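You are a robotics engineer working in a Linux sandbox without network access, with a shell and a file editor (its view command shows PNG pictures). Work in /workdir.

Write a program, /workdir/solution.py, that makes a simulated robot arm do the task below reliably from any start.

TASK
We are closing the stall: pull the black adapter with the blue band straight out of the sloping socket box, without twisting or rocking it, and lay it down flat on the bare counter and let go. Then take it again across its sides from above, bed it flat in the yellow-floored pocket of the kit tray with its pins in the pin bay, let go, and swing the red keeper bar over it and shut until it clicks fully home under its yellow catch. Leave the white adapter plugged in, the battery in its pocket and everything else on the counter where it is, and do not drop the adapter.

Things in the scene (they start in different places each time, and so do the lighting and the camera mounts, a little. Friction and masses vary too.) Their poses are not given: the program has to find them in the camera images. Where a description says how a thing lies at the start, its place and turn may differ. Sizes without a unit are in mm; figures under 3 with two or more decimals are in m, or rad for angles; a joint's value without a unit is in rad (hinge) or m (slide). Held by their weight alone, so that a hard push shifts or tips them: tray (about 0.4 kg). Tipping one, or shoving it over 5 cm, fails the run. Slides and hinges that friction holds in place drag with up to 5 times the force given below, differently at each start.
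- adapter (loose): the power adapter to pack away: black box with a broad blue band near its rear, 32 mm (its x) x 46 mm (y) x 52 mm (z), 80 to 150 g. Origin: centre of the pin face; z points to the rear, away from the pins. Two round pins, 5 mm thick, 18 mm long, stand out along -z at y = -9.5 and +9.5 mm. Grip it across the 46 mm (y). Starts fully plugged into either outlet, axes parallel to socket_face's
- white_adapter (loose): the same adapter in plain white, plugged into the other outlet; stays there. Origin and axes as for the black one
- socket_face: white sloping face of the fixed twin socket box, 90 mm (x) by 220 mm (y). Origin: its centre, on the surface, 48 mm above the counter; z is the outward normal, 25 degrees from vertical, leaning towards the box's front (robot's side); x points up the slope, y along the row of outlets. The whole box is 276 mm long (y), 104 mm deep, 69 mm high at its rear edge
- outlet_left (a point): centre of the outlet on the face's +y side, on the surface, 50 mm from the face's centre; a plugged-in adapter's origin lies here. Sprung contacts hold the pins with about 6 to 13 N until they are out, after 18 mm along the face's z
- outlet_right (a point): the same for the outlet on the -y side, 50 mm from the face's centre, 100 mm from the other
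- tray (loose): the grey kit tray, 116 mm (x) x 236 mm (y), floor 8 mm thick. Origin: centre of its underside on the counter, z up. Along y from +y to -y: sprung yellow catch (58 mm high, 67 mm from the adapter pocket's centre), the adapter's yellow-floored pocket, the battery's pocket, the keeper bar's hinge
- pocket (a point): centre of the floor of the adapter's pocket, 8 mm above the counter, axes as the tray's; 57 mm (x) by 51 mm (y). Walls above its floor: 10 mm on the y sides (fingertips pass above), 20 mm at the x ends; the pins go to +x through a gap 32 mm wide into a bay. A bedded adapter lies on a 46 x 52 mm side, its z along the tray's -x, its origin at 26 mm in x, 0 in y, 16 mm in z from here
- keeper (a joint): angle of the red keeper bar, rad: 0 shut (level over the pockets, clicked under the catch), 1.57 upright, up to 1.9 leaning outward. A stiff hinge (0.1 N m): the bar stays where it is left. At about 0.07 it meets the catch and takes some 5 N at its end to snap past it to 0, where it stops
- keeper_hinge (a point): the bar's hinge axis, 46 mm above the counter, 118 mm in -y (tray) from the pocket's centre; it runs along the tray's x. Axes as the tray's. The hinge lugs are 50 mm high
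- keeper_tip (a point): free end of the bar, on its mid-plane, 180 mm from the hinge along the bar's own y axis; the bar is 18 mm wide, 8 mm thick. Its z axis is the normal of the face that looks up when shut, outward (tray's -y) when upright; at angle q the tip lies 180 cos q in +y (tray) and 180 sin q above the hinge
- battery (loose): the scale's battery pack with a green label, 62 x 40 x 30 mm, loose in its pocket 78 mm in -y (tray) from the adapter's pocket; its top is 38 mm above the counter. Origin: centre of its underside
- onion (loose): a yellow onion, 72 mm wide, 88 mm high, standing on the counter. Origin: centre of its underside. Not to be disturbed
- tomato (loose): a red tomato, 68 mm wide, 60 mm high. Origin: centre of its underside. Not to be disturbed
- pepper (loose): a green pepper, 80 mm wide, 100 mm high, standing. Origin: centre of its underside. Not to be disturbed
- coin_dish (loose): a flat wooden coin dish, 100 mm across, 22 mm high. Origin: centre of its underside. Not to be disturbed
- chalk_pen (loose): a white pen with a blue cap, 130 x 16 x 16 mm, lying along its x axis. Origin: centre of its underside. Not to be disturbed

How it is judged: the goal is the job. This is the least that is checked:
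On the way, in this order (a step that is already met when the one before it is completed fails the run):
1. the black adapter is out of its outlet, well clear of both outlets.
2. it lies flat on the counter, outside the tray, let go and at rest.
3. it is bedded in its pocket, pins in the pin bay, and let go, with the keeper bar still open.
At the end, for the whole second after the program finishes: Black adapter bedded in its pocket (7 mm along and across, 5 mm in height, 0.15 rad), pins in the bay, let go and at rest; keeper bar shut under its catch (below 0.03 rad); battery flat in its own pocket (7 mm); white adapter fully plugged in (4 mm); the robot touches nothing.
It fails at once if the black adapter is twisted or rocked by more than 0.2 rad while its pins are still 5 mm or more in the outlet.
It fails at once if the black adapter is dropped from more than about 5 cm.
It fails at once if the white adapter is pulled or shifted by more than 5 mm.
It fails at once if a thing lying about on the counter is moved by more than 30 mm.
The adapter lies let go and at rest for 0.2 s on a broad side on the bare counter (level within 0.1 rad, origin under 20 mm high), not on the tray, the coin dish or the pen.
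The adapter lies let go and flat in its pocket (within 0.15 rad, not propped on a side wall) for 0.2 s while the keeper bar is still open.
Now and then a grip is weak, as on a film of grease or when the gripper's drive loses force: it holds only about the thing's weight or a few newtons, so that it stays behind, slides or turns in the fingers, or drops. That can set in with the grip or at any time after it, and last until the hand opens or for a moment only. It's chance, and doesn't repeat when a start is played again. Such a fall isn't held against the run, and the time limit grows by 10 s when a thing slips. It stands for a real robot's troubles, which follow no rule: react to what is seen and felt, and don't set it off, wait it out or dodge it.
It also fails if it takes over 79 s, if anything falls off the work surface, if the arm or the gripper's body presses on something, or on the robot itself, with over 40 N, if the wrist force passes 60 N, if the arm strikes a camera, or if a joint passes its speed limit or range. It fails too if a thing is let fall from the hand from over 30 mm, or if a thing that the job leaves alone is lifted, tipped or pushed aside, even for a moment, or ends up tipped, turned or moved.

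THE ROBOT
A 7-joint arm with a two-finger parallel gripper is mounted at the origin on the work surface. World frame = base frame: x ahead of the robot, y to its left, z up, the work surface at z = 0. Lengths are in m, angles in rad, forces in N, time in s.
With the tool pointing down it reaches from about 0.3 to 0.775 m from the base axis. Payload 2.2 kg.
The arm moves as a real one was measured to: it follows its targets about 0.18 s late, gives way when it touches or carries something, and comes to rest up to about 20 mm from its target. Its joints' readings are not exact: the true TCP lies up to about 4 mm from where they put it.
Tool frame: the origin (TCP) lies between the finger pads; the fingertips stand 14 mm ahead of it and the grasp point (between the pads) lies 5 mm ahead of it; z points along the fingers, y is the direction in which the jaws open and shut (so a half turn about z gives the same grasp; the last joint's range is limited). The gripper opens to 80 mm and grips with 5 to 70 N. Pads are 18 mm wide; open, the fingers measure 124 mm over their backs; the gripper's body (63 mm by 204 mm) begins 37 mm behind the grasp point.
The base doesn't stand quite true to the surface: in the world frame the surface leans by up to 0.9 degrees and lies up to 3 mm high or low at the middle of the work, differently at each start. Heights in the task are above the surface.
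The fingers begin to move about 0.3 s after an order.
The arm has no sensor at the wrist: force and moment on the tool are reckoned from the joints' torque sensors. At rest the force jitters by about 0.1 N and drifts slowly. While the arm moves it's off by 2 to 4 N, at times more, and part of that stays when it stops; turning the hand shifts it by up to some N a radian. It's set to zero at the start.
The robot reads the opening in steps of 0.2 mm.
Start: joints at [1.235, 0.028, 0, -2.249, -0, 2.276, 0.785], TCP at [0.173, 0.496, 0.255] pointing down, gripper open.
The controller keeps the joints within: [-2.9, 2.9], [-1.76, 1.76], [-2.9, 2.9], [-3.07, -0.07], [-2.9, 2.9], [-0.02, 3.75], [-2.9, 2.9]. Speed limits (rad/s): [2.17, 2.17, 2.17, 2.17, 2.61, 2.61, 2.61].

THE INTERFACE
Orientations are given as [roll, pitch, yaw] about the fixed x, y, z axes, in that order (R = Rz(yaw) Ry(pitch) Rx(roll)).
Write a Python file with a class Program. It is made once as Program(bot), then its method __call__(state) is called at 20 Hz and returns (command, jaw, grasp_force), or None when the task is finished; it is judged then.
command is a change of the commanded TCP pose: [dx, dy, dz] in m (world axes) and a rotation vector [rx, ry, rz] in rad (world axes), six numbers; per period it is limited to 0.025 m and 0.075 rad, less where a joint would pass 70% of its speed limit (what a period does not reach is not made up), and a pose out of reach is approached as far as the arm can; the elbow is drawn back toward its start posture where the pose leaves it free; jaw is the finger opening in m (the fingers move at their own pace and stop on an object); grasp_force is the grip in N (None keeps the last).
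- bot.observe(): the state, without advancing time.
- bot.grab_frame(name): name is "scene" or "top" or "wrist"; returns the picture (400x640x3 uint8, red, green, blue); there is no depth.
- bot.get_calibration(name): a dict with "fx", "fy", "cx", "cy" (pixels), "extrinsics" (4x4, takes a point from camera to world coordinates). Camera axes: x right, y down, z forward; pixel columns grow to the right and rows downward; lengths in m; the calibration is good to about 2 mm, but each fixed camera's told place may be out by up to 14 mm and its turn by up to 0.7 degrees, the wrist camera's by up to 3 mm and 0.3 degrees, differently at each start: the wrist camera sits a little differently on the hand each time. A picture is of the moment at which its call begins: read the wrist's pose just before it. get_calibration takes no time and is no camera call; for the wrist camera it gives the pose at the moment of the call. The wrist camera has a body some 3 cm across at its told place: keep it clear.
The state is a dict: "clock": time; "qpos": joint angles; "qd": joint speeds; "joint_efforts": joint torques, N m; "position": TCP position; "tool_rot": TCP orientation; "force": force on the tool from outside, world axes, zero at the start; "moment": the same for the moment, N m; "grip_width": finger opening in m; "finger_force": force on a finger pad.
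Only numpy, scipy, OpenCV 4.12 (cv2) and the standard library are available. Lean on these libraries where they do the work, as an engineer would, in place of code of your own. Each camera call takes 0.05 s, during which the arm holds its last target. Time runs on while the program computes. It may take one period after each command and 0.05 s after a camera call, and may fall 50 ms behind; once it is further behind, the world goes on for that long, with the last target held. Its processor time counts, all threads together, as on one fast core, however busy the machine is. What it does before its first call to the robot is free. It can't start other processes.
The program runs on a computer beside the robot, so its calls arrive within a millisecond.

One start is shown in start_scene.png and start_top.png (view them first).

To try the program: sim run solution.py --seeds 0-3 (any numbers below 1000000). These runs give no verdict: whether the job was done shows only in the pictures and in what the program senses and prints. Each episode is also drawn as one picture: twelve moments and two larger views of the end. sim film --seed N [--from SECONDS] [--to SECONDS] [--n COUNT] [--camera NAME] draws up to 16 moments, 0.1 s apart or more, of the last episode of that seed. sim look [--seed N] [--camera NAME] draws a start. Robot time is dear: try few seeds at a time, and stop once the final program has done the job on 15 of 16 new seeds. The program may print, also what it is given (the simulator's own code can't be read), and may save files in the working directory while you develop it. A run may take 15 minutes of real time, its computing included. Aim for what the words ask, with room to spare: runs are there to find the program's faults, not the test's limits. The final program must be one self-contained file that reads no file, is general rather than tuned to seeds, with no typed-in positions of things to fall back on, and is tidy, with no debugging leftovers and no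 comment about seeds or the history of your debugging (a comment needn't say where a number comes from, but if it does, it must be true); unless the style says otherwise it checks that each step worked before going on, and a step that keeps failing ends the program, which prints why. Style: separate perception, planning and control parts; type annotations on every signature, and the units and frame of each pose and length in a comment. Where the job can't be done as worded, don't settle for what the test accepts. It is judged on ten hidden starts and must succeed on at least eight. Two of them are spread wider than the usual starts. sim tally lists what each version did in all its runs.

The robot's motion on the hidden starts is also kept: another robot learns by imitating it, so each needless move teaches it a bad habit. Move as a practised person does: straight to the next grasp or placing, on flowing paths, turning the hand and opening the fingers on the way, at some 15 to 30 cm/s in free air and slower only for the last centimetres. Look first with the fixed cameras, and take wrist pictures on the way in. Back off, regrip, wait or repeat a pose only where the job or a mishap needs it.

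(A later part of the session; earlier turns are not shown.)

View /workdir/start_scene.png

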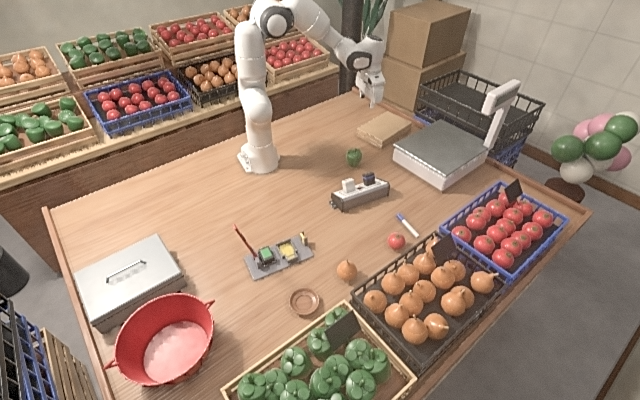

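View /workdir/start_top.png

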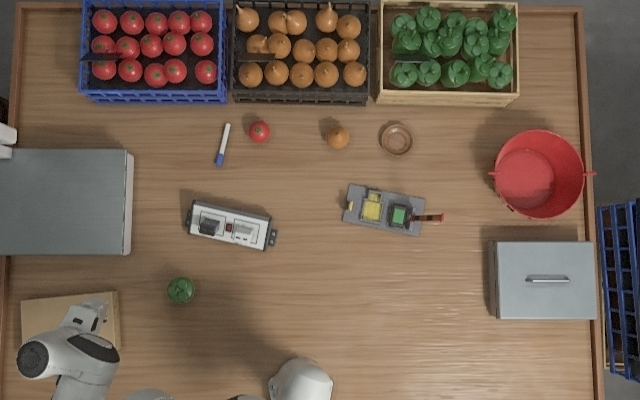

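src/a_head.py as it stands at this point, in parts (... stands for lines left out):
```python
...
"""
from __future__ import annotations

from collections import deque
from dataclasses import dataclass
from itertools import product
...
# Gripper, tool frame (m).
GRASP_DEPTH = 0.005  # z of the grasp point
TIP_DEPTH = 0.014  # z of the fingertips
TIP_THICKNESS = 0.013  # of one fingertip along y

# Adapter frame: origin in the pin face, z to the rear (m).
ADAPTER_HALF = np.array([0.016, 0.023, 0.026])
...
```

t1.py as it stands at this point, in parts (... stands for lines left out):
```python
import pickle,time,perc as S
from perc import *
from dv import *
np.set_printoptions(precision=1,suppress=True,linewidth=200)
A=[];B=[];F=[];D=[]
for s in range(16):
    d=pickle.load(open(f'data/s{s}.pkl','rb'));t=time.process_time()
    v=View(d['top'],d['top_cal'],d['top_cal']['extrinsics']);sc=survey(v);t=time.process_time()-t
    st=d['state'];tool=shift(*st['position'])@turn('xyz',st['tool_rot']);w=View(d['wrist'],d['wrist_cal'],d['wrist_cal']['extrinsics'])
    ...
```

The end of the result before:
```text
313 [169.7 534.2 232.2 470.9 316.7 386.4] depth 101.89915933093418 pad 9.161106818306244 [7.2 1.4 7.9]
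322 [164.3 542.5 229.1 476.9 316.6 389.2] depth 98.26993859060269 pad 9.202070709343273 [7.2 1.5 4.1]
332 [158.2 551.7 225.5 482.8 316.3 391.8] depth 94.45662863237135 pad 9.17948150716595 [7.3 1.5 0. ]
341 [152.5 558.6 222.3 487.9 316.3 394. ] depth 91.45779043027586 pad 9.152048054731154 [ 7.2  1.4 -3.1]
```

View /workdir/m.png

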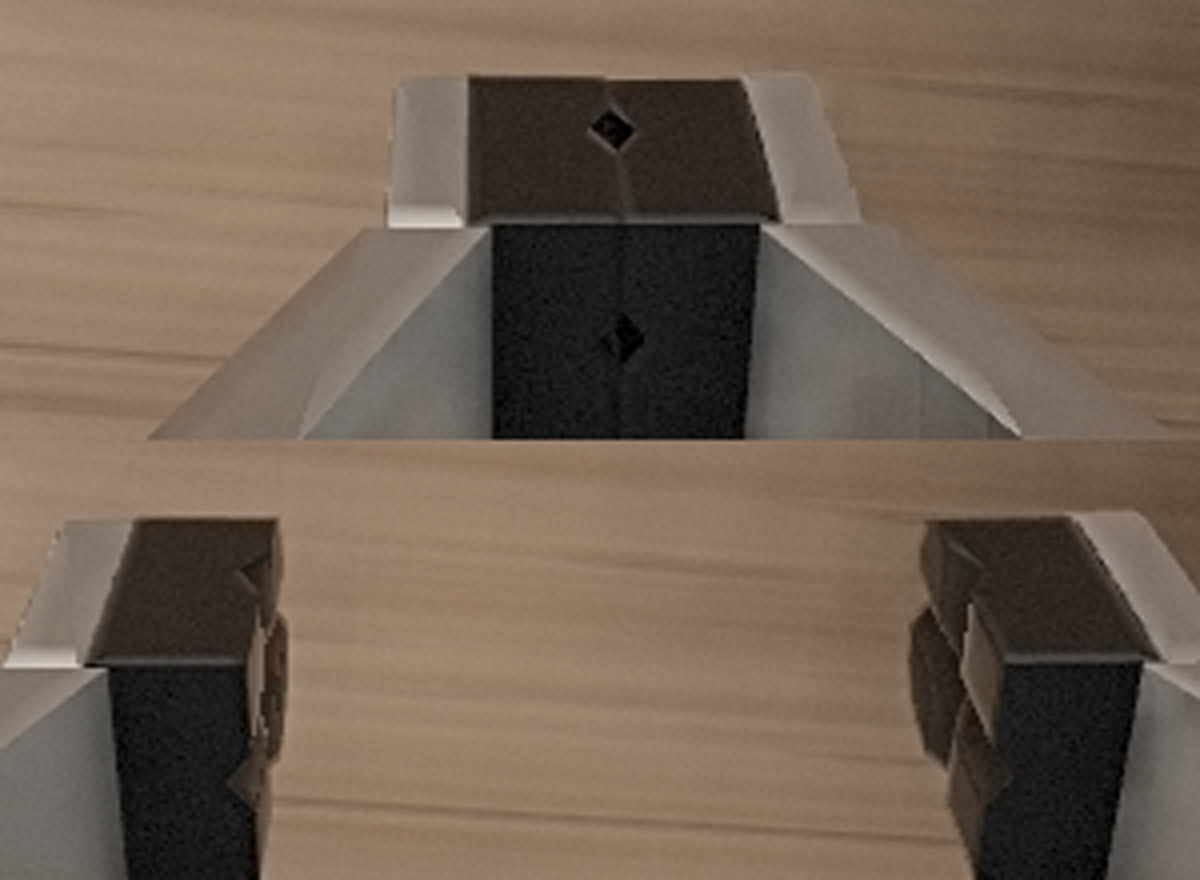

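```bash
cd /workdir; python3 - <<'E'
import re
p=open('src/b_perc.py').read()
p=p.replace("side * (opening / 2 + 0.0085)","side * (opening / 2 + 0.0092)")
p=p.replace("edge((0.009, outer, 0.0), (0.009, outer, 0.012),","edge((x, outer, -0.003), (x, outer, 0.008),").replace("edge((0.009, inner, TIP_DEPTH), (0.009, outer, TIP_DEPTH),","edge((x, inner, z), (x, outer, z),")
p=p.replace('''opening in m."""
    parts = []
''','''opening in m."""
    x, z = 0.0083, 0.0100  # the pad's front face, and the chamfer at which it ends
    parts = []
''')
p=p.replace('''    sharp = cv2.morphologyEx(shade, cv2.MORPH_GRADIENT, np.ones((3, 3), np.uint8)) > 0.2
''','''    sharp = cv2.morphologyEx(shade, cv2.MORPH_GRADIENT, np.ones((3, 3), np.uint8)) > 0.2
    sharp |= np.abs(cv2.Sobel(shade, -1, 1, 0, scale=0.25)) > 0.09  # along the grain, wood hardly changes
''').replace("cv2.MORPH_CLOSE, np.ones((7, 7)","cv2.MORPH_CLOSE, np.ones((9, 9)")
p=p.replace('''def keeper_angle(view: View, pocket: Pose) -> float:
    """The keeper bar's angle (rad): that at which its outline holds the most red and the least else."""''','''def keeper_angle(view: View, pocket: Pose, angles: Array) -> float:
    """That of the angles (rad) at which the keeper bar's outline holds the most red and the least else."""''').replace("    angles = np.arange(1.2, 2.0, 0.015)\n","    red[view.hidden > 0] = 0\n")
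p=p.replace("    return Scene(box @ FACE, 2 * which - 1, pocket, keeper_angle(view, pocket), clutter_map(view), np.zeros(3))","    keeper = keeper_angle(view, pocket, np.arange(1.2, 2.0, 0.015))\n    return Scene(box @ FACE, 2 * which - 1, pocket, keeper, clutter_map(view))")
p=p.replace("    drift: Array  # m, world: what must be added to a place seen by the top camera\n","    socket_seen: bool = False  # by the wrist camera\n    tray_seen: bool = False\n")
p+='''# ---- Close looks with the wrist camera ----

def update_socket(view: View, scene: Scene) -> bool:
    """Measure the socket box. The first time, the top camera's error is taken out of the rest of the scene too."""
    guess = scene.face
    if not scene.socket_seen:
        guess = slide_search(view, SOCKET_EDGES, guess, 0.04, view.hidden)
    hidden = view.masked(apply(guess @ inverse(scene.face), solid) for solid in scene.plugged_solids())
    fit = refine(view, SOCKET_EDGES, guess, (0.004, 0.004, 0.004, 0.012, 0.012, 0.03), 8, hidden)
    if fit.support < 0.6 or fit.count < 40:
        return False
    if not scene.socket_seen:
        error = fit.pose[:3, 3] - scene.face[:3, 3]
        scene.pocket = shift(*error) @ scene.pocket
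        scene.clutter = np.roll(scene.clutter, np.round(error[:2] / CELL).astype(int), (0, 1))
    scene.face, scene.socket_seen = fit.pose, True
    return True


def update_tray(view: View, scene: Scene, adapter: Pose) -> bool:
    """Measure the tray's pocket, past the adapter at the given pose."""
    guess = scene.pocket
    solids = [apply(adapter, ADAPTER_CORNERS), apply(adapter, PIN_CORNERS)]
    if not scene.tray_seen:
        guess = slide_search(view, TRAY_EDGES, guess, 0.02, view.masked(solids))
    hidden = view.masked(solids + [apply(guess, CATCH_CORNERS), apply(guess, bar_corners(scene.keeper))])
    doubt = (0.003, 0.003, 0.001 if scene.tray_seen else 0.004, 0.006, 0.006, 0.02)
    fit = refine(view, TRAY_EDGES, guess, doubt, 8, hidden)
    if fit.support < 0.55 or fit.count < 45:
        return False
    scene.pocket, scene.tray_seen = fit.pose, True
    return True


def best_adapter(view: View, poses: Array, doubt: Sequence[float], keep: int = 1) -> Fit:
    """The best fit of the adapter from the most promising of some candidate poses."""
    span = 0.0025 * view.focal[0] / np.linalg.norm(apply(poses[0], ADAPTER_CENTRE) - view.camera[:3, 3])
    scores = contrast(view, COARSE_ADAPTER_EDGES, poses, span, view.hidden)
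    fits = [refine(view, ADAPTER_EDGES, poses[i], doubt, round(span) + 2, view.hidden)
            for i in np.argsort(-scores)[:keep]]
    return max(fits, key=lambda fit: fit.support)


def variations(slides: Iterable[Sequence[float]], axis: str, angles: Iterable[float]) -> Array:
    """Moves of the adapter in its own frame: each slide (m) with each turn (rad) about an axis through its centre."""
    turns = [shift(*ADAPTER_CENTRE) @ turn(axis, angle) @ shift(*-ADAPTER_CENTRE) for angle in angles]
    return np.array([shift(*slide) @ each for slide in slides for each in turns])


def steps(limit: float, step: float) -> Array:
    """Multiples of step between -limit and limit."""
    return step * np.arange(-round(limit / step), round(limit / step) + 1)


NEAR_SLIPS = variations(product(steps(0.008, 0.004), [0], steps(0.008, 0.004)), "y", steps(0.15, 0.15))
FAR_SLIPS = variations(product(steps(0.028, 0.004), [0], steps(0.028, 0.004)), "y", steps(1.5, 0.19))
NEAR_SHIFTS = variations(product([0], steps(0.012, 0.004), steps(0.012, 0.004)), "x", steps(0.15, 0.15))
PULLS = variations(product([0], [0], np.arange(0, 0.03, 0.002)), "y", [0])
ADAPTER_FOUND = 0.6  # least support of a fit that counts


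def held_adapter(view: View, expected: Pose) -> Fit:
    """The adapter between the fingers, where it can only have slid along the pads and turned on them."""
    doubt = (0.004, 0.0005, 0.004, 0.004, 0.1, 0.004)
    fit = best_adapter(view, expected @ NEAR_SLIPS, doubt)
    return fit if fit.support > 0.75 else max(fit, best_adapter(view, expected @ FAR_SLIPS, doubt, 4),
                                              key=lambda each: each.support)


def resting_adapter(view: View, expected: Pose, rocking: float = 0.02) -> Fit:
    """The adapter lying near an expected pose, and tilted from it by about rocking (rad) at most."""
    return best_adapter(view, expected @ NEAR_SHIFTS, (0.002, 0.004, 0.004, 0.1, rocking, rocking))


def plugged_adapter(view: View, outlet: Pose) -> Fit:
    """The adapter wholly or partly plugged into an outlet."""
    return best_adapter(view, outlet @ PULLS, (0.001, 0.001, 0.004, 0.02, 0.02, 0.01))


def stray_adapter(view: View, ground: float) -> Fit:
    """The adapter anywhere in the view, on any side; ground is the counter's world z (m)."""
    size = 0.04 * view.focal[0] / (view.camera[2, 3] - ground)  # px
    dark = ((view.rgb[..., :2].max(2) < 0.6 * np.median(view.rgb[::4, ::4, 0])) | (view.features[..., BLUE] > 20))
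    blobs = cv2.GaussianBlur((dark & (view.hidden == 0)).astype(np.float32), (0, 0), size / 3)
    blobs -= cv2.blur(blobs, (round(3 * size),) * 2)
    centred = shift(*-ADAPTER_CENTRE)
    rests = [shift(z=ADAPTER_HALF[0]) @ turn("y", -np.pi / 2) @ centred,
             shift(z=ADAPTER_HALF[1]) @ turn("x", np.pi / 2) @ centred,
             shift(z=ADAPTER_HALF[2]) @ turn("x", np.pi) @ centred]
    headings = np.array([turn("z", yaw) for yaw in np.arange(0, 2 * np.pi, np.pi / 12)])
    places = np.array([shift(x, y) for x, y in product(steps(0.012, 0.004), repeat=2)])
    fits = []
    for _ in range(4):
        pixel = cv2.minMaxLoc(blobs)[3]
        cv2.circle(blobs, pixel, round(0.6 * size), 0, -1)
        x, y, _ = view.back_project(np.array(pixel), ground + 0.025)
        for rest in rests:
            poses = (shift(x, y, ground) @ places[:, None] @ headings @ rest).reshape(-1, 4, 4)
            fits.append(best_adapter(view, poses, (0.004,) * 3 + (0.1,) * 3, 2))
        if max(fit.support for fit in fits) > 0.85:
            break
    return max(fits, key=lambda fit: fit.support)


'''
open('src/b_perc.py','w').write(p)
p=open('src/a_head.py').read()
p=p.replace("TIP_THICKNESS = 0.013  # of one fingertip along y\n","TIP_THICKNESS = 0.0145  # of one fingertip along y\nBODY_HALF_WIDTH = 0.102  # along y\nBODY_FRONT, BODY_BACK = -0.032, -0.092  # z range of the body's full width\n")
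open('src/a_head.py','w').write(p)
E
cat > src/c_plan.py <<'E'
# ======================================================================================
# Planning
# ======================================================================================

# Points (m, tool frame) on the body, the open fingers, the camera and the wrist.
HAND_POINTS = np.array(
    [*product((-0.032, 0.032), np.linspace(-BODY_HALF_WIDTH, BODY_HALF_WIDTH, 5), (BODY_FRONT, BODY_BACK)),
     *product((0.0,), (-0.055, 0.055), (TIP_DEPTH,)), (0.09, -0.008, -0.075), (0.07, -0.008, -0.06),
     *product((-0.06, 0.06), (-0.06, 0.06), (-0.16, -0.24))])
HEIGHTS = np.array([0.025, 0.060, 0.072, 0.105, 0.230])  # m above the counter: tray, catch, box, clutter, bar


def ground_height(scene: Scene, point: Array) -> float:
    """World z (m) of the counter at a world point (m), from its heights at the socket box and at the tray."""
    box, tray = scene.face[:3, 3] - UP * FACE[2, 3], scene.pocket[:3, 3] - UP * FLOOR_HEIGHT
    weights = [1 / (np.linalg.norm((point - each)[:2]) + 1e-3) for each in (box, tray)]
    return float(np.average([box[2], tray[2]], weights=weights))


class Obstacles:
    """Level distances to everything that stands on the counter, by height."""

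    def __init__(self, scene: Scene) -> None:
        def paint(corners: Array, height: float) -> None:
            cells = np.round((corners[:, 1::-1] - (COUNTER_YS[0], COUNTER_XS[0])) / CELL).astype(np.int32)
            cv2.fillConvexPoly(heights, cv2.convexHull(cells), float(height))

        box = scene.face @ inverse(FACE)
        heights = scene.clutter * HEIGHTS[3]
        paint(apply(scene.pocket, cuboid((*TRAY_LOW - 0.012, 0), (*TRAY_HIGH + 0.012, 0))), HEIGHTS[0])
        paint(apply(scene.pocket, cuboid((-0.035, TRAY_LOW[1], 0), (0.035, -0.055, 0))), HEIGHTS[1])
        paint(apply(scene.pocket, CATCH_CORNERS), HEIGHTS[1])
        paint(apply(box, cuboid((-0.055, -0.14, 0), (0.065, 0.14, 0))), HEIGHTS[2])
        paint(apply(scene.outlet(-scene.side), ADAPTER_CORNERS), HEIGHTS[3])
        paint(apply(scene.pocket, bar_corners(scene.keeper)), HEIGHTS[4])
        self.ground = float(box[2, 3])  # m, world z
        distances = [CELL * cv2.distanceTransform((heights < level).astype(np.uint8), cv2.DIST_L2, 3)
                     for level in HEIGHTS]
        self.distances = np.stack(distances + [np.ones_like(distances[0])])

    def clearance(self, points: Array) -> Array:
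        """Least level distance (m) of each set of world points (m) from things that come within 10 mm below them."""
        layer = np.searchsorted(HEIGHTS + 0.010, points[..., 2] - self.ground)
        row = np.clip(((points[..., 0] - COUNTER_XS[0]) / CELL).astype(int), 0, len(COUNTER_XS) - 1)
        column = np.clip(((points[..., 1] - COUNTER_YS[0]) / CELL).astype(int), 0, len(COUNTER_YS) - 1)
        return self.distances[layer, row, column].min(-1)


def raised(stance: Stance, height: float) -> Stance:
    """The stance, height (m) further up."""
    return stance + np.r_[UP * height, 0, 0, 0]


def grasp_pose(frame: Pose, point: Sequence[float], tilt: float) -> Pose:
    """Tool pose with the grasp point at a point (m) of a frame, the jaws along its y, tilted (rad) from its -z."""
    return frame @ stance_pose(np.r_[point, 0.0, tilt, 0.0]) @ shift(z=-GRASP_DEPTH)


def within_reach(tool: Pose) -> bool:
    """Whether the elbow stays well bent at this tool pose."""
    to_wrist = apply(tool, [0, 0, -0.206]) - UP * 0.333
    along = to_wrist @ tool[:3, 2]
    return bool(np.hypot(np.sqrt(to_wrist @ to_wrist - along ** 2) - 0.088, along) < 0.675)


def unplug_grasp(adapter: Pose) -> Pose:
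    """Tool pose for pulling. The hand leans back, so that it clears the counter once the adapter lies flat."""
    for lean in np.radians([25, 20, 15, 10]):
        tool = grasp_pose(adapter, (0.003, 0.0, 0.029), -FACE_SLOPE - lean)
        if within_reach(shift(z=0.08) @ tool):
            break
    return tool


def top_grasp(adapter: Pose) -> Pose:
    """Tool pose across the sides of a lying adapter, high enough for the fingertips to pass over the pocket's walls.

    The camera is on the side of the pins unless the last joint cannot turn that far.
    """
    if adapter[2, 0] < 0:
        adapter = adapter @ turn("z", np.pi)
    frame = adapter @ inverse(LYING)
    bearing = np.arctan2(frame[1, 3], frame[0, 3])
    if abs(wrap(yaw_of(frame) - bearing - np.pi / 4)) > 2.65:
        frame = frame @ turn("z", np.pi)
    slope = np.arcsin(frame[2, 0])
    return grasp_pose(frame, (0.0, 0.0, 0.0235), np.clip(slope, -0.1, 0.1) - slope)


def laying_stance(spot: Array, ground: float, held: Pose) -> Stance:
    """Stance that sets the adapter (held: its pose in the tool frame) down as flat as the hand's tilt allows.

    spot is the world x, y (m) of its centre and the hand's yaw (rad); ground is the counter's world z (m).
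    """
    tilt = np.clip(wrap(2 * np.arctan2(-held[2, 2], -held[0, 2])) / 2, -0.5, 0.96)
    stance = np.array([0.0, 0.0, 0.0, spot[2], tilt, 0.0])
    adapter = stance_pose(stance) @ held
    stance[:2] = spot[:2] - apply(adapter, ADAPTER_CENTRE)[:2]
    stance[2] = ground - apply(adapter, np.vstack([ADAPTER_CORNERS, PIN_CORNERS]))[:, 2].min()
    return stance


def arch(start: Stance, end: Stance, top: float) -> Array:
    """Stances along an arch from start to end (or to each of several ends) that rises to about world z = top (m)."""
    share = np.linspace(0, 1, 9)[1:].reshape(-1, *[1] * end.ndim)
    path = start + (end - start) * share
    level = np.interp(share, (0, 0.12, 0.8, 1), (0, 0.04, 0.96, 1))
    path[..., :2] = start[:2] + (end - start)[..., :2] * level
    path[..., 2:3] = (top + (start[2] - top) * np.clip(1 - share / 0.25, 0, 1) ** 2
                      + (end[..., 2:3] - top) * np.clip(share / 0.45 - 0.55 / 0.45, 0, 1) ** 2)
    return path


def swept_points(stances: Array, points: Array) -> Array:
    """World places (m) of tool-frame points (m) at each of an array of stances."""
    flat = stances.reshape(-1, 6)
    turns = Rotation.from_euler("ZYX", flat[:, 3:] * (1, -1, 1) + (0, 0, np.pi)).as_matrix()
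    return (points @ turns.transpose(0, 2, 1) + flat[:, None, :3]).reshape(*stances.shape[:-1], -1, 3)


def choose_spot(scene: Scene, start: Stance, held: Pose) -> tuple[Array, float]:
    """Where to lay the adapter (world x, y in m and the hand's yaw in rad), and the top of the way there (m, world z).

    A hand tilted away from the base would straighten the wrist and run joint 6 into its limit,
    so a tilted hand is turned to lean sideways.
    """
    obstacles = Obstacles(scene)
    model = laying_stance(np.zeros(3), obstacles.ground, held)
    turns = (1.3, 1.55) if abs(model[4]) > 0.25 else (0.0, 0.8, 1.55)
    radius, bearing, aside = np.array(list(product(np.arange(0.36, 0.63, 0.03), np.arange(-0.5, 0.8, 0.06), turns))).T
    spots = np.c_[radius * np.cos(bearing), radius * np.sin(bearing), bearing + aside]
    centres = np.c_[spots[:, :2], np.full(len(spots), obstacles.ground)]
    room = obstacles.clearance(centres[:, None]) - 0.05
    usable = (room > 0) & (apply(inverse(scene.pocket), centres)[:, 1] > 0.05)
    if not usable.any():
        raise JobError("there is no bare counter to lay the adapter on")
    spots, room = spots[usable], room[usable]
    ends = np.tile(model, (len(spots), 1))
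    ends[:, 3] = spots[:, 2]
    ends[:, :2] = spots[:, :2] + model[0] * np.c_[np.cos(spots[:, 2]), np.sin(spots[:, 2])]
    points = np.vstack([HAND_POINTS, apply(held, ADAPTER_CORNERS)])
    upright = ends * (1, 1, 1, 1, 0, 0)
    room = np.minimum(room, obstacles.clearance(swept_points(np.array([ends, upright]), HAND_POINTS)).min(0))
    travel = np.linalg.norm(spots[:, :2] - start[:2], axis=1) + np.linalg.norm(spots[:, :2] - scene.pocket[:2, 3], axis=1)
    options = []
    for top in obstacles.ground + np.array([0.12, 0.17]):
        way = obstacles.clearance(swept_points(arch(start, raised(ends, 0.025), top)[1:], points)).min(0)
        cost = (travel + 2 * top + 0.1 * np.abs(spots[:, 2] - start[3])
                + 200 * (np.maximum(0.05 - room, 0) ** 2 + np.maximum(0.035 - way, 0) ** 2))
        best = int(np.argmin(cost))
        options.append((cost[best], min(room[best], way[best]), spots[best], float(top)))
    _, margin, spot, top = min(options, key=lambda option: option[0])
    if margin < 0.005:
        raise JobError("there is no room for the hand to lay the adapter down")
    return spot, top


def bar_overlap(keeper: float, height: float) -> float:
    """How far (m) the hand must keep to +y of the pocket's centre to miss the bar, the TCP at height (m, pocket z)."""
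    rise = min(height - BODY_BACK - HINGE[2], BAR_LENGTH)
    inner_face = HINGE[1] + BAR_HALF_THICKNESS + rise / np.tan(min(keeper, np.pi / 2))
    return max(0.0, inner_face + BODY_HALF_WIDTH + 0.004)


def bedding_stance(scene: Scene, held: Pose, height: float) -> Stance:
    """Stance that holds the adapter height (m) above its bed; held is its pose in the tool frame.

    Where the bar leans over the pocket the hand leans away from it a little, and higher up it keeps aside.
    """
    lean = min(0.06, bar_overlap(scene.keeper, 0.05) / 0.11)
    aside = 0.0 if height < 0.03 else bar_overlap(scene.keeper, height + 0.03) - 0.11 * lean + 0.15 * (height - 0.03)
    bed = scene.pocket @ shift(0.0, aside, height + lean * ADAPTER_HALF[1]) @ turn("x", -lean) @ shift(y=-0.016 * lean)
    return pose_stance(bed @ LYING @ inverse(held))


def fit_for_bedding(held: Pose) -> bool:
    """Whether the hand stays upright and above the walls and the catch when it beds an adapter held like this."""
    tool = LYING @ inverse(held)  # in the pocket frame
    body = apply(tool, HAND_POINTS[HAND_POINTS[:, 2] == BODY_FRONT])[:, 2].min()
    return bool(tool[0, 0] > np.cos(0.25) and abs(tool[0, 3]) < 0.016
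                and apply(tool, [0, 0, TIP_DEPTH])[2] > 0.011 and body > 0.053)


def is_bedded(scene: Scene, adapter: Pose) -> bool:
    """Whether the adapter lies flat in its pocket with its pins in the bay."""
    local = inverse(scene.pocket) @ adapter
    miss = apply(local, ADAPTER_CENTRE) - UP * ADAPTER_HALF[0]
    return bool(np.abs(miss).max() < 0.005 and abs(local[2, 0]) > np.cos(0.12) and -local[0, 2] > np.cos(0.14))


def tray_stance(scene: Scene, y: float, z: float) -> Stance:
    """Upright stance on the bar's line, the jaws along the tray's y; y, z (m) are the TCP's in the pocket frame."""
    return pose_stance(scene.pocket @ stance_pose(np.array([0.0, y, z, 0.0, 0.0, 0.0])))


def pushing_stance(scene: Scene, angle: float, gap: float = 0.0) -> Stance:
    """Stance with the shut fingertips' edge gap (m) off the outer face of the bar at this angle (rad).

    The fingertips slide inwards as the bar goes over, so that their drag holds the tray down.
    """
    radius = np.interp(angle, (0.6, 1.9), (0.150, 0.164))
    _, y, z = apply(bar_frame(angle), [0.0, radius, BAR_HALF_THICKNESS + gap])
    return tray_stance(scene, y - TIP_THICKNESS, z + TIP_DEPTH)


def way_over_bar(scene: Scene) -> list[Stance]:
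    """Stances from above the pocket over the tip of the open bar and down behind it."""
    _, tip_y, tip_z = apply(bar_frame(scene.keeper), [0.0, BAR_LENGTH, 0.0])
    over = tip_z + TIP_DEPTH + 0.022
    return [tray_stance(scene, bar_overlap(scene.keeper, tip_z) + 0.010, tip_z + BODY_FRONT + 0.02),
            tray_stance(scene, tip_y + 0.045, over), tray_stance(scene, tip_y - 0.035, over),
            pushing_stance(scene, scene.keeper, 0.028)]


def toppling_stances(adapter: Pose, ground: float) -> list[Stance]:
    """Start and end of a rising push with the shut fingertips that tips a standing adapter onto a broad side."""
    centre = apply(adapter, ADAPTER_CENTRE)
    top = apply(adapter, ADAPTER_CORNERS)[:, 2].max()
    across = adapter[:3, 0] * (1, 1, 0)
    return [pose_stance(stance_pose(np.r_[(centre + along * across)[:2], top + TIP_DEPTH + rise,
                                          np.arctan2(across[1], across[0]), 0.0, 0.0]))
            for along, rise in ((-0.037, -0.012), (-0.024, -0.012), (0.014, 0.002))]


E
cat > src/d_ctrl.py <<'E'
# ======================================================================================
# Control
# ======================================================================================

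PERIOD = 0.05  # s
FAST, BRISK, SLOW, CREEP = 0.28, 0.16, 0.07, 0.025  # m/s
TURN_RATE = 1.1  # rad/s
JOINT_RATES = np.array([1.1] * 4 + [1.5] * 3)  # rad/s, inside what the controller passes on
OPEN = 0.074  # m
GRIP_FORCE = 50.0  # N
# The arm's links as modified Denavit-Hartenberg rows: a (m), d (m), alpha (rad).
LINKS = [shift(x=a) @ turn("x", alpha * np.pi / 2) @ shift(z=d) for a, d, alpha in (
    (0, 0.333, 0), (0, 0, -1), (0, 0.316, 1), (0.0825, 0, 1), (-0.0825, 0.384, -1), (0, 0, 1), (0.088, 0, 1))]


def jacobian(joints: Array, tcp: Array) -> Array:
    """Tool twist (world axes) per joint rate, at the joint angles (rad) and the TCP's world place (m)."""
    frame, frames = np.eye(4), []
    for link, angle in zip(LINKS, joints):
        frame = frame @ link @ turn("z", angle)
        frames.append(frame[:3, 2:])
    axes, origins = np.transpose(frames, (2, 0, 1))
    return np.hstack([np.cross(axes, tcp - origins), axes]).T


class Arm:
    """Smooth tool motion. A lead point runs through the waypoints, a moving average of it rounds the corners,
    and an integrator takes out the arm's sag and friction."""

    SMOOTHING = np.hanning(10)[1:-1] / np.hanning(10).sum()
    RESPONSE = 0.3  # share of the way to its target that the arm covers in a period
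    TRIM_GAIN = 2.5  # 1/s

    def __init__(self, state: dict[str, Any]) -> None:
        self.sense(state)
        self.clock = state["clock"]  # s, up to which the motion has been worked out
        self.commanded = self.tool
        self.lead = pose_stance(self.tool)
        self.trail = deque([self.lead] * len(self.SMOOTHING), len(self.SMOOTHING))
        self.target = self.expected = self.lead  # the smoothed stance, and where the arm should by now be
        self.trim = np.zeros(6)  # m and rad, world axes
        self.trimming = True  # off while the hand is held fast by something
        self.jaw = OPEN  # m

    def sense(self, state: dict[str, Any]) -> None:
        """Take in the robot's state."""
        self.state = state
        self.tool = shift(*state["position"]) @ turn("xyz", state["tool_rot"])
        self.opening = float(state["grip_width"])  # m
        self.force = np.asarray(state["force"])  # N, world axes

    def advance(self) -> None:
        """Work the motion out for one more period."""
        self.clock += PERIOD
        if self.trimming:
            self.trim += self.TRIM_GAIN * PERIOD * difference(stance_pose(self.expected), self.tool)
        self.expected = self.expected + self.RESPONSE * (self.target - self.expected)
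        self.trail.append(self.lead)
        self.target = self.SMOOTHING @ np.array(self.trail)

    def command(self) -> tuple[Array, float, float]:
        """This period's order to the robot."""
        step = difference(displaced(stance_pose(self.target), self.trim), self.commanded)
        step /= max(1.0, np.linalg.norm(step[:3]) / 0.024, np.linalg.norm(step[3:]) / 0.072)
        self.commanded = displaced(self.commanded, step)
        return step, self.jaw, GRIP_FORCE

    def follow(self, path: Iterable[Stance], speed: float, stop: Callable[[], bool] | None = None) -> Steps:
        """Run the lead point through the stances at speed (m/s); True if stop ended it. The arm trails behind."""
        left = PERIOD
        for goal in path:
            while True:
                way = goal - self.lead
                twist = 20 * difference(stance_pose(self.lead + way / 20), stance_pose(self.lead))
                joints = np.linalg.pinv(jacobian(self.state["qpos"], self.tool[:3, 3])) @ twist
                needed = max(np.linalg.norm(way[:3]) / speed, np.linalg.norm(twist[3:]) / TURN_RATE,
                             np.abs(joints / JOINT_RATES).max())
                if needed <= left:
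                    self.lead, left = goal, left - needed
                    break
                self.lead, left = self.lead + way * left / needed, PERIOD
                yield
                if stop is not None and stop():
                    return True
        if left < PERIOD / 2:
            yield
        return False

    def move(self, goal: Stance, speed: float) -> Steps:
        """Run the lead point to one stance at speed (m/s)."""
        yield from self.follow([goal], speed)

    def until(self, done: Callable[[], bool], limit: float) -> Steps:
        """Let the motion run out until done, for limit (s) at most; whether it got done."""
        for _ in range(round(limit / PERIOD)):
            if done():
                return True
            yield
        return done()

    def miss(self) -> float:
        """Distance (m) of the hand from the lead point, a turn of 0.1 rad counting as 5 mm."""
        return float(np.linalg.norm(difference(stance_pose(self.lead), self.tool) * np.repeat([1, 0.05], 3)))

    def arrive(self, tolerance: float) -> Steps:
        """Let the hand catch up to within tolerance (m) of the lead point; whether it did."""
        return (yield from self.until(lambda: self.miss() < tolerance, 2.0))

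    def halt(self) -> None:
        """Stop pressing on: make the place where the hand is its target."""
        self.lead = self.target = self.expected = np.r_[self.tool[:3, 3], self.expected[3:]]
        self.trail.extend([self.lead] * len(self.SMOOTHING))

    def touch_down(self, goal: Stance, force: float, beyond: float, speed: float = CREEP) -> Steps:
        """Go slowly down to goal and up to beyond (m) further, until something pushes back with force (N)."""
        recent: deque[float] = deque(maxlen=round((0.5 + force / 15) / PERIOD))

        def pressed() -> bool:
            recent.append(self.force[2])
            return self.force[2] - min(recent) > force

        touched = yield from self.follow([goal], speed, pressed)
        self.trimming = False
        touched = touched or (yield from self.follow([raised(goal, -beyond)], speed, pressed))
        touched = touched or (yield from self.until(pressed, 0.3))
        self.halt()
        return touched

    def close(self) -> Steps:
        """Shut the fingers until they stop."""
        self.jaw, self.trimming = 0.0, False
        before, widths = self.opening, deque([np.inf] * 3, 3)

        def stopped() -> bool:
            widths.append(self.opening)
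            return self.opening < before - 0.002 and widths[0] - widths[-1] < 0.0005

        yield from self.until(stopped, 1.6)

    def release(self, opening: float) -> Steps:
        """Open the fingers to opening (m); returns once they are off what they held."""
        self.jaw, clear = opening, min(opening - 0.002, self.opening + 0.005)
        yield from self.until(lambda: self.opening > clear, 1.2)
        self.trimming = True


E
cat > src/e_job.py <<'E'
# ======================================================================================
# The job
# ======================================================================================

class Mishap(Exception):
    """The adapter is not where it should be; the message says what was noticed."""


class Job:
    """The steps of the job. Each checks its result and returns the step to do next."""

    TRIES = 4  # of any one step

    def __init__(self, bot: Any, arm: Arm) -> None:
        self.bot, self.arm = bot, arm
        self.mount = inverse(arm.tool) @ np.asarray(bot.get_calibration("wrist")["extrinsics"])  # camera, tool frame
        self.held: Pose | None = None  # the adapter in the tool frame while it is gripped
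        self.adapter = np.eye(4)  # where it was last known to be
        self.laid = False  # whether it has lain flat and free on the counter

    def run(self) -> Steps:
        """Do the whole job."""
        calibration = self.bot.get_calibration("top")
        top = View(self.bot.grab_frame("top"), calibration, np.asarray(calibration["extrinsics"]))
        view = self.look(mask_fingers=False)
        self.mount = calibrate_hand_camera(view, self.arm.tool, self.arm.opening)
        self.scene = survey(top)
        self.adapter = self.scene.outlet(self.scene.side)
        tries: Counter[str] = Counter()
        step = self.approach_socket
        while step is not None:
            tries[step.__name__] += 1
            if tries[step.__name__] > self.TRIES:
                raise JobError(f"the step '{step.__name__}' keeps failing")
            try:
                step = yield from step()
            except Mishap as mishap:
                print(f"{self.arm.clock:.1f} s, {step.__name__}: {mishap}")
                step = self.find_adapter

    # ---- Looking and feeling ----

    def look(self, mask_fingers: bool = True) -> View:
        """A wrist picture."""
        self.arm.sense(self.bot.observe())
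        view = View(self.bot.grab_frame("wrist"), self.bot.get_calibration("wrist"), self.arm.tool @ self.mount)
        if mask_fingers:
            view.hidden = view.masked(finger_solids(self.arm.tool, self.arm.opening))
        return view

    def grip_lost(self) -> bool:
        """Whether the fingers no longer span the adapter that they should be holding."""
        return self.held is not None and abs(self.arm.opening - 2 * ADAPTER_HALF[1]) > 0.005

    def check_hold(self, view: View) -> None:
        """Measure how the adapter sits between the fingers."""
        fit = held_adapter(view, self.arm.tool @ self.held)
        if fit.support > ADAPTER_FOUND:
            self.held = inverse(self.arm.tool) @ fit.pose
        self.adapter = self.arm.tool @ self.held

    def grip(self) -> Steps:
        """Close on the adapter once the hand is there."""
        if not (yield from self.arm.arrive(0.004)):
            raise Mishap("the hand did not get to the adapter")
        yield from self.arm.close()
        held = inverse(self.arm.tool) @ self.adapter
        jaw_axis = held[:3, 1]
        square = Rotation.align_vectors([[0, np.sign(jaw_axis[1]), 0]], [jaw_axis])[0].as_rotvec()
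        centred = displaced(held @ shift(*ADAPTER_CENTRE), np.r_[0, -apply(held, ADAPTER_CENTRE)[1], 0, square])
        self.held = centred @ shift(*-ADAPTER_CENTRE)

    def let_go(self, opening: float) -> Steps:
        """Open the fingers to opening (m)."""
        if self.held is not None:
            self.adapter, self.held = self.arm.tool @ self.held, None
        yield from self.arm.release(opening)

    # ---- The steps ----

    def approach_socket(self) -> Steps:
        """Come down over the plugged adapter, measuring the socket box on the way."""
        arm, scene = self.arm, self.scene
        for height, speed in ((0.13, FAST), (0.085, BRISK), (0.045, BRISK)):
            yield from arm.move(raised(pose_stance(unplug_grasp(self.adapter)), height), speed)
            if height < 0.1:
                update_socket(self.look(), scene)
                self.adapter = scene.outlet(scene.side)
        if not scene.socket_seen:
            yield from arm.arrive(0.005)
            return self.approach_socket
        return self.unplug

    def unplug(self) -> Steps:
        """Grip the adapter and pull it straight out along its pins."""
        arm, scene = self.arm, self.scene
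        depth = apply(inverse(scene.outlet(scene.side)), self.adapter[:3, 3])[2]
        yield from arm.move(raised(pose_stance(unplug_grasp(self.adapter)), 0.02), BRISK)
        view = self.look()
        update_socket(view, scene)
        self.adapter = scene.outlet(scene.side) @ shift(z=depth)
        if plugged_adapter(view, scene.outlet(scene.side)).support < ADAPTER_FOUND:
            raise Mishap("the black adapter is not in its outlet")
        yield from arm.move(pose_stance(unplug_grasp(self.adapter)), SLOW)
        yield from self.grip()
        start, outward = arm.lead, np.r_[scene.face[:3, 2], 0, 0, 0]
        yield from arm.move(start + 0.035 * outward, 0.05)
        yield from arm.move(start + 0.055 * outward, SLOW)
        self.check_hold(self.look())
        if apply(inverse(scene.face), self.adapter[:3, 3])[2] < PIN_LENGTH:
            yield from arm.arrive(0.004)
            self.check_hold(self.look())
            if apply(inverse(scene.face), self.adapter[:3, 3])[2] < PIN_LENGTH:
                raise Mishap("the adapter stayed behind")
        arm.trimming = True
        return self.lay_down

    def lay_down(self) -> Steps:
        """Lay the held adapter flat on bare counter, let go, and swing the hand upright above it."""
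        arm, scene = self.arm, self.scene
        spot, top = choose_spot(scene, arm.lead, self.held)
        ground = ground_height(scene, np.r_[spot[:2], 0.0])
        yield from arm.follow(arch(arm.lead, raised(laying_stance(spot, ground, self.held), 0.025), top), FAST)
        self.check_hold(self.look())
        goal = laying_stance(spot, ground, self.held)
        yield from arm.move(raised(goal, 0.010), SLOW)
        yield from arm.arrive(0.008)
        if not (yield from arm.touch_down(goal, 4.0, 0.025)):
            raise Mishap("the counter was not felt")
        yield from self.let_go(OPEN)
        ground = apply(self.adapter, ADAPTER_CORNERS)[:, 2].min()
        heading = np.arctan2(-self.adapter[1, 2], -self.adapter[0, 2])
        self.adapter = shift(*apply(self.adapter, ADAPTER_CENTRE)[:2], ground) @ turn("z", heading) @ LYING
        above = raised(pose_stance(top_grasp(self.adapter)), 0.035)
        yield from arm.follow([raised(arm.lead + 0.3 * (above - arm.lead), 0.012), above], BRISK)
        return self.take

    def take(self) -> Steps:
        """Take the lying adapter across its sides from above."""
        arm, scene = self.arm, self.scene
        yield from arm.move(raised(pose_stance(top_grasp(self.adapter)), 0.02), SLOW)
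        fit = resting_adapter(self.look(), self.adapter)
        if fit.support < ADAPTER_FOUND:
            raise Mishap("the adapter is not lying where it was left")
        self.adapter = fit.pose
        height = apply(fit.pose, ADAPTER_CENTRE)[2] - ground_height(scene, fit.pose[:3, 3])
        self.laid |= abs(fit.pose[2, 0]) > np.cos(0.1) and height < ADAPTER_HALF[0] + 0.007
        yield from arm.move(pose_stance(top_grasp(self.adapter)), SLOW)
        yield from self.grip()
        arm.trimming = True
        yield from arm.move(raised(arm.lead, 0.03), BRISK)
        return self.bed if self.laid and fit_for_bedding(self.held) else self.lay_down

    def bed(self) -> Steps:
        """Carry the adapter to its pocket, lower it in and let go."""
        arm, scene = self.arm, self.scene
        end = bedding_stance(scene, self.held, 0.085)
        yield from arm.follow(arch(arm.lead, end, end[2] + 0.02), FAST)
        for height in (0.06, 0.035, 0.026):
            view = self.look()
            self.check_hold(view)
            seen = update_tray(view, scene, self.adapter)
            if not fit_for_bedding(self.held):
                print(f"{arm.clock:.1f} s, bed: the adapter has shifted in the fingers")
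                yield from arm.move(bedding_stance(scene, self.held, 0.1), BRISK)
                return self.lay_down
            if not scene.tray_seen:
                return self.bed
            yield from arm.move(bedding_stance(scene, self.held, height), SLOW)
        yield from arm.arrive(0.005)
        yield from arm.move(bedding_stance(scene, self.held, 0.008), 0.04)
        goal = bedding_stance(scene, self.held, 0.0)
        yield from arm.touch_down(goal, 4.0, 0.012)
        if arm.tool[2, 3] > goal[2] + 0.005:
            print(f"{arm.clock:.1f} s, bed: the adapter stands on a wall of the pocket")
            arm.trimming = True
            yield from arm.move(raised(arm.lead, 0.03), SLOW)
            return self.bed
        yield from self.let_go(0.058)
        yield from arm.move(raised(arm.lead, 0.022), SLOW)
        yield from arm.move(tray_stance(scene, bar_overlap(scene.keeper, 0.13) + 0.010, 0.13), FAST)
        fit = resting_adapter(self.look(), self.adapter, 0.05)
        if fit.support < ADAPTER_FOUND or not is_bedded(scene, fit.pose):
            raise Mishap("the adapter does not lie flat in its pocket")
        self.adapter = fit.pose
        return self.shut_keeper

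    def shut_keeper(self) -> Steps:
        """Push the bar over with the shut fingertips and press it past its catch."""
        arm, scene = self.arm, self.scene
        arm.jaw = 0.0
        if scene.keeper > 1.0:
            yield from arm.follow(way_over_bar(scene), FAST)
        else:
            yield from arm.move(pushing_stance(scene, scene.keeper, 0.03), BRISK)
        yield from arm.move(pushing_stance(scene, scene.keeper), 0.1)
        yield from arm.follow([pushing_stance(scene, angle) for angle in np.arange(scene.keeper, 0.14, -0.1)], BRISK)
        home = pushing_stance(scene, 0.0)
        arm.trimming = False
        yield from arm.touch_down(home, 15.0, 0.03, 0.04)
        pressed = arm.tool[2, 3] - home[2]
        arm.trimming = True
        yield from arm.move(raised(home, 0.07), BRISK)
        yield from arm.arrive(0.01)
        scene.keeper = keeper_angle(self.look(), scene.pocket, np.arange(-0.02, 0.5, 0.01))
        return None if pressed < 0.005 and scene.keeper < 0.04 else self.shut_keeper

    def find_adapter(self) -> Steps:
        raise JobError("lost")
        yield


class Program:
    """Runs the job, one control period per call."""

    def __init__(self, bot: Any) -> None:
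        self.bot = bot
        self.arm = Arm(bot.observe())
        self.job = Job(bot, self.arm)
        self.script = self.job.run()

    def __call__(self, state: dict[str, Any]) -> tuple[Array, float, float] | None:
        self.arm.sense(state)
        try:
            self.step()
            if self.bot.observe()["clock"] > self.arm.clock - PERIOD / 2:  # a picture took a period: make it up
                self.step()
        except StopIteration:
            print("Done: the adapter is packed and the keeper bar is shut.")
            return None
        except JobError as error:
            print(f"Stopped: {error}.")
            return None
        self.arm.clock = self.bot.observe()["clock"] + PERIOD
        return self.arm.command()

    def step(self) -> None:
        """Advance the job and the motion by one period."""
        if self.job.grip_lost():
            self.job.held = None
            self.script.throw(Mishap("the fingers have lost the adapter"))
        else:
            next(self.script)
        self.arm.advance()
E
sed -i 's/from collections import deque/from collections import Counter, deque/' src/a_head.py
cat > src/z_dev.py <<'E'

# ---------------- dev harness ----------------
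import pickle as _pk, time as _tm, sys as _sys
_LOG={'ticks':[],'fits':[],'views':[],'ev':[]}
_cur={}
def _wrap(name):
    f=globals()[name]
    def g(*a,**k):
        t=_tm.process_time();r=f(*a,**k);dt=(_tm.process_time()-t)*1000
        s=''
        if isinstance(r,Fit): s='sup %.2f n %d'%(r.support,r.count)
        elif name.startswith('update'):
            sc=a[1];P=sc.face if 'sock' in name else sc.pocket
            s='%s sup %.2f n %d %s %s'%(r,_LOG['fits'][-1][3],_LOG['fits'][-1][4],(P[:3,3]*1000).round(1),np.degrees(Rotation.from_matrix(P[:3,:3]).as_euler('xyz')).round(1))
        elif name in('choose_spot','keeper_angle'): s=str(r)
        if isinstance(r,Fit):
            P=inverse(_cur['arm'].tool)@r.pose if name=='held_adapter' else r.pose
            s+=' %s zaxis %s'%((apply(P,ADAPTER_CENTRE)*1000).round(1),P[:3,2].round(3))
            _LOG['fits'].append((len(_LOG['views'])-1,'A',r.pose,r.support,r.count))
        _LOG['ev'].append('%.2f v%d %s %dms %s'%(_cur['arm'].state['clock'],len(_LOG['views'])-1,name,dt,s));return r
    globals()[name]=g
for _n in 'update_socket update_tray held_adapter resting_adapter plugged_adapter stray_adapter choose_spot keeper_angle'.split(): _wrap(_n)
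_refine=refine
def refine(view,edges,*a):
    r=_refine(view,edges,*a)
    if edges is SOCKET_EDGES or edges is TRAY_EDGES: _LOG['fits'].append((len(_LOG['views'])-1,'S' if edges is SOCKET_EDGES else 'T',r.pose,r.support,r.count))
    return r
_look=Job.look
def look(self,*a,**k):
    v=_look(self,*a,**k);_LOG['views'].append(dict(rgb=v.rgb,camera=v.camera,hidden=v.hidden,tool=self.arm.tool,t=self.arm.state['clock'],opening=self.arm.opening,cal=self.bot.get_calibration('wrist'),held=self.held));return v
Job.look=look
_P=Program
class Program(_P):
    def __init__(s,bot):
        super().__init__(bot);_cur['arm']=s.arm;s.phase=None
    def __call__(s,st):
        try: r=super().__call__(st)
        except Exception:
            import traceback;print(traceback.format_exc());r=None
        g=s.script;names=[]
        while g is not None and g.gi_frame is not None: names.append(g.gi_code.co_name);g=g.gi_yieldfrom
        ph='/'.join(names[1:])
        if names[1:2]!=s.phase: s.phase=names[1:2];_LOG['ev'].append('%.2f == %s'%(st['clock'],s.phase))
        a=s.arm;_LOG['ticks'].append(dict(st=st,ph=ph,lead=a.lead.copy(),exp=a.expected.copy(),trim=a.trim.copy(),jaw=a.jaw))
        if r is not None and 'inject' in globals(): r=inject(s,st,ph,r)
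        if r is None:
            _LOG['scene']=vars(s.job.scene) if hasattr(s.job,'scene') else None
            c=s.bot.get_calibration('top');_LOG['end']={n:s.bot.grab_frame(n) for n in('top','wrist','scene')}
            _pk.dump(_LOG,open('/workdir/data/run_%d.pkl'%(_tm.time()*1000),'wb'))
        return r
E
cat > build.sh <<'E'
cat src/a_head.py src/b_perc.py src/c_plan.py src/d_ctrl.py src/e_job.py > solution.py
cat solution.py src/z_dev.py $1 > dev.py
E
cat > run.sh <<'E'
# run.sh "seeds" [inject file]
sh build.sh $2
for s in $1; do sim run dev.py --seeds $s | grep -v '^1 run'; mv data/run_*.pkl data/r$s.pkl; done
E
cat > ev.py <<'E'
import pickle,sys,numpy as np,cv2,solution as S
from dv import *
np.set_printoptions(precision=1,suppress=True,linewidth=200)
L=pickle.load(open(f'data/r{sys.argv[1]}.pkl','rb'))
print('\n'.join(L['ev']))
ims=[]
for i,v in enumerate(L['views']):
    V=S.View(v['rgb'],v['cal'],v['camera']);last={}
    for f in L['fits']:
        if f[0]==i:last[f[1]]=f[2]
    if i==0: continue
    im=draw(S,V,[({'S':S.SOCKET_EDGES,'T':S.TRAY_EDGES,'A':S.ADAPTER_EDGES}[k],p,(0,255,0) if k=='A' else (0,0,255)) for k,p in last.items()],sc=1,hidden=v['hidden'])
    cv2.putText(im,'v%d %.1f'%(i,v['t']),(5,20),0,.6,(255,255,255),2);ims.append(im)
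cv2.imwrite('m.png',grid(ims,3))
if len(sys.argv)>2:
    a,b=float(sys.argv[2]),float(sys.argv[3])
    for k in L['ticks'][::int(sys.argv[4]) if len(sys.argv)>4 else 2]:
        st=k['st']
        if a<=st['clock']<=b:
            T=S.shift(*st['position'])@S.turn('xyz',st['tool_rot']);e=S.difference(T,S.stance_pose(k['exp']))
            print('%.2f'%st['clock'],k['ph'][-24:].ljust(24),st['position']*1000,'e',e[:3]*1000,np.degrees(e[3:]),'trim',k['trim'][:3]*1000,'F',st['force'],'w %.1f %.0f'%(st['grip_width']*1000,st['finger_force']),'qd %.1f'%np.abs(st['qd']).max())
E
sh build.sh; sed -i 's/import pickle,time,perc as S/import pickle,time,solution as S/;s/from perc/from solution/' t1.py
cat >> t1.py <<'E'
np.set_printoptions(precision=2)
for s in range(16):
    d=pickle.load(open(f'data/s{s}.pkl','rb'));v=View(d['top'],d['top_cal'],d['top_cal']['extrinsics']);sc=survey(v)
    ad=sc.outlet(sc.side);g=unplug_grasp(ad);held=inverse(g)@ad;st=pose_stance(shift(*.055*sc.face[:3,2])@g);t=time.process_time()
    spot,top=choose_spot(sc,st,held);t=time.process_time()-t;e=laying_stance(spot,0,held);print(s,st,e,top,'%.3f'%t)
    c=lambda p:tuple(np.round([(COUNTER_YS[-1]-p[1])/CELL*1.4,(COUNTER_XS[-1]-p[0])/CELL*1.4]).astype(int))
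    for p in swept_points(e[None],HAND_POINTS)[0]:cv2.circle(B[s],c(p),1,(0,255,0),-1)
    cv2.circle(B[s],c(spot),5,(0,0,0),-1)
cv2.imwrite('m2.png',grid(B,4))
E
OMP_NUM_THREADS=1 python3 t1.py | tail -18
```

View /workdir/m2.png

```text
15 0.21 [511.4 207.1] -0.28 1 [ 437.4 -266.4] -0.07 q=1.83 0.73 0.83 [ 1.  -2.4 -1.4] 0.92
[-0.2  0.1  0.4] [1.2 1.3 1.3]
0 [ 0.41  0.27  0.13 -0.32 -0.44  0.  ] [ 0.42 -0.01  0.02  1.28  0.7   0.  ] 0.17 0.009
1 [ 0.42  0.25  0.13  0.28 -0.44  0.  ] [ 0.51 -0.02  0.02  1.28  0.7   0.  ] 0.17 0.009
2 [ 0.47  0.29  0.13 -0.24 -0.44  0.  ] [0.35 0.09 0.02 1.58 0.7  0.  ] 0.17 0.006
3 [ 0.44  0.16  0.13  0.04 -0.44  0.  ] [ 0.4  -0.14  0.02  0.98  0.7   0.  ] 0.17 0.006
4 [ 0.58  0.1   0.13 -0.28 -0.44  0.  ] [0.39 0.03 0.02 1.4  0.7  0.  ] 0.17 0.009
5 [ 0.51  0.22  0.13 -0.12 -0.44  0.  ] [ 0.39 -0.04  0.02  1.22  0.7   0.  ] 0.17 0.006
6 [ 0.44  0.34  0.13 -0.08 -0.44  0.  ] [0.35 0.07 0.02 1.52 0.7  0.  ] 0.17 0.006
7 [ 0.53  0.13  0.13 -0.16 -0.44  0.  ] [ 0.42 -0.04  0.02  1.22  0.7   0.  ] 0.17 0.010
8 [ 0.47  0.27  0.13  0.16 -0.44  0.  ] [0.32 0.15 0.02 1.76 0.7  0.  ] 0.17 0.006
9 [ 0.57  0.22  0.13  0.16 -0.44  0.  ] [0.42 0.01 0.02 1.34 0.7  0.  ] 0.17 0.008
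10 [ 0.51  0.21  0.13 -0.24 -0.44  0.  ] [0.33 0.13 0.02 1.7  0.7  0.  ] 0.17 0.006
11 [ 0.5   0.19  0.13 -0.28 -0.44  0.  ] [ 0.37 -0.13  0.02  0.98  0.7   0.  ] 0.17 0.007
12 [ 0.48  0.27  0.13 -0.2  -0.44  0.  ] [0.45 0.04 0.02 1.4  0.7  0.  ] 0.17 0.011
13 [ 0.52  0.19  0.13 -0.12 -0.44  0.  ] [ 0.42 -0.01  0.02  1.28  0.7   0.  ] 0.17 0.010
14 [ 0.41  0.22  0.13  0.24 -0.44  0.  ] [ 0.36 -0.03  0.02  1.47  0.7   0.  ] 0.17 0.004
15 [ 0.5   0.26  0.13 -0.28 -0.44  0.  ] [ 0.36 -0.01  0.02  1.28  0.7   0.  ] 0.17 0.008
```

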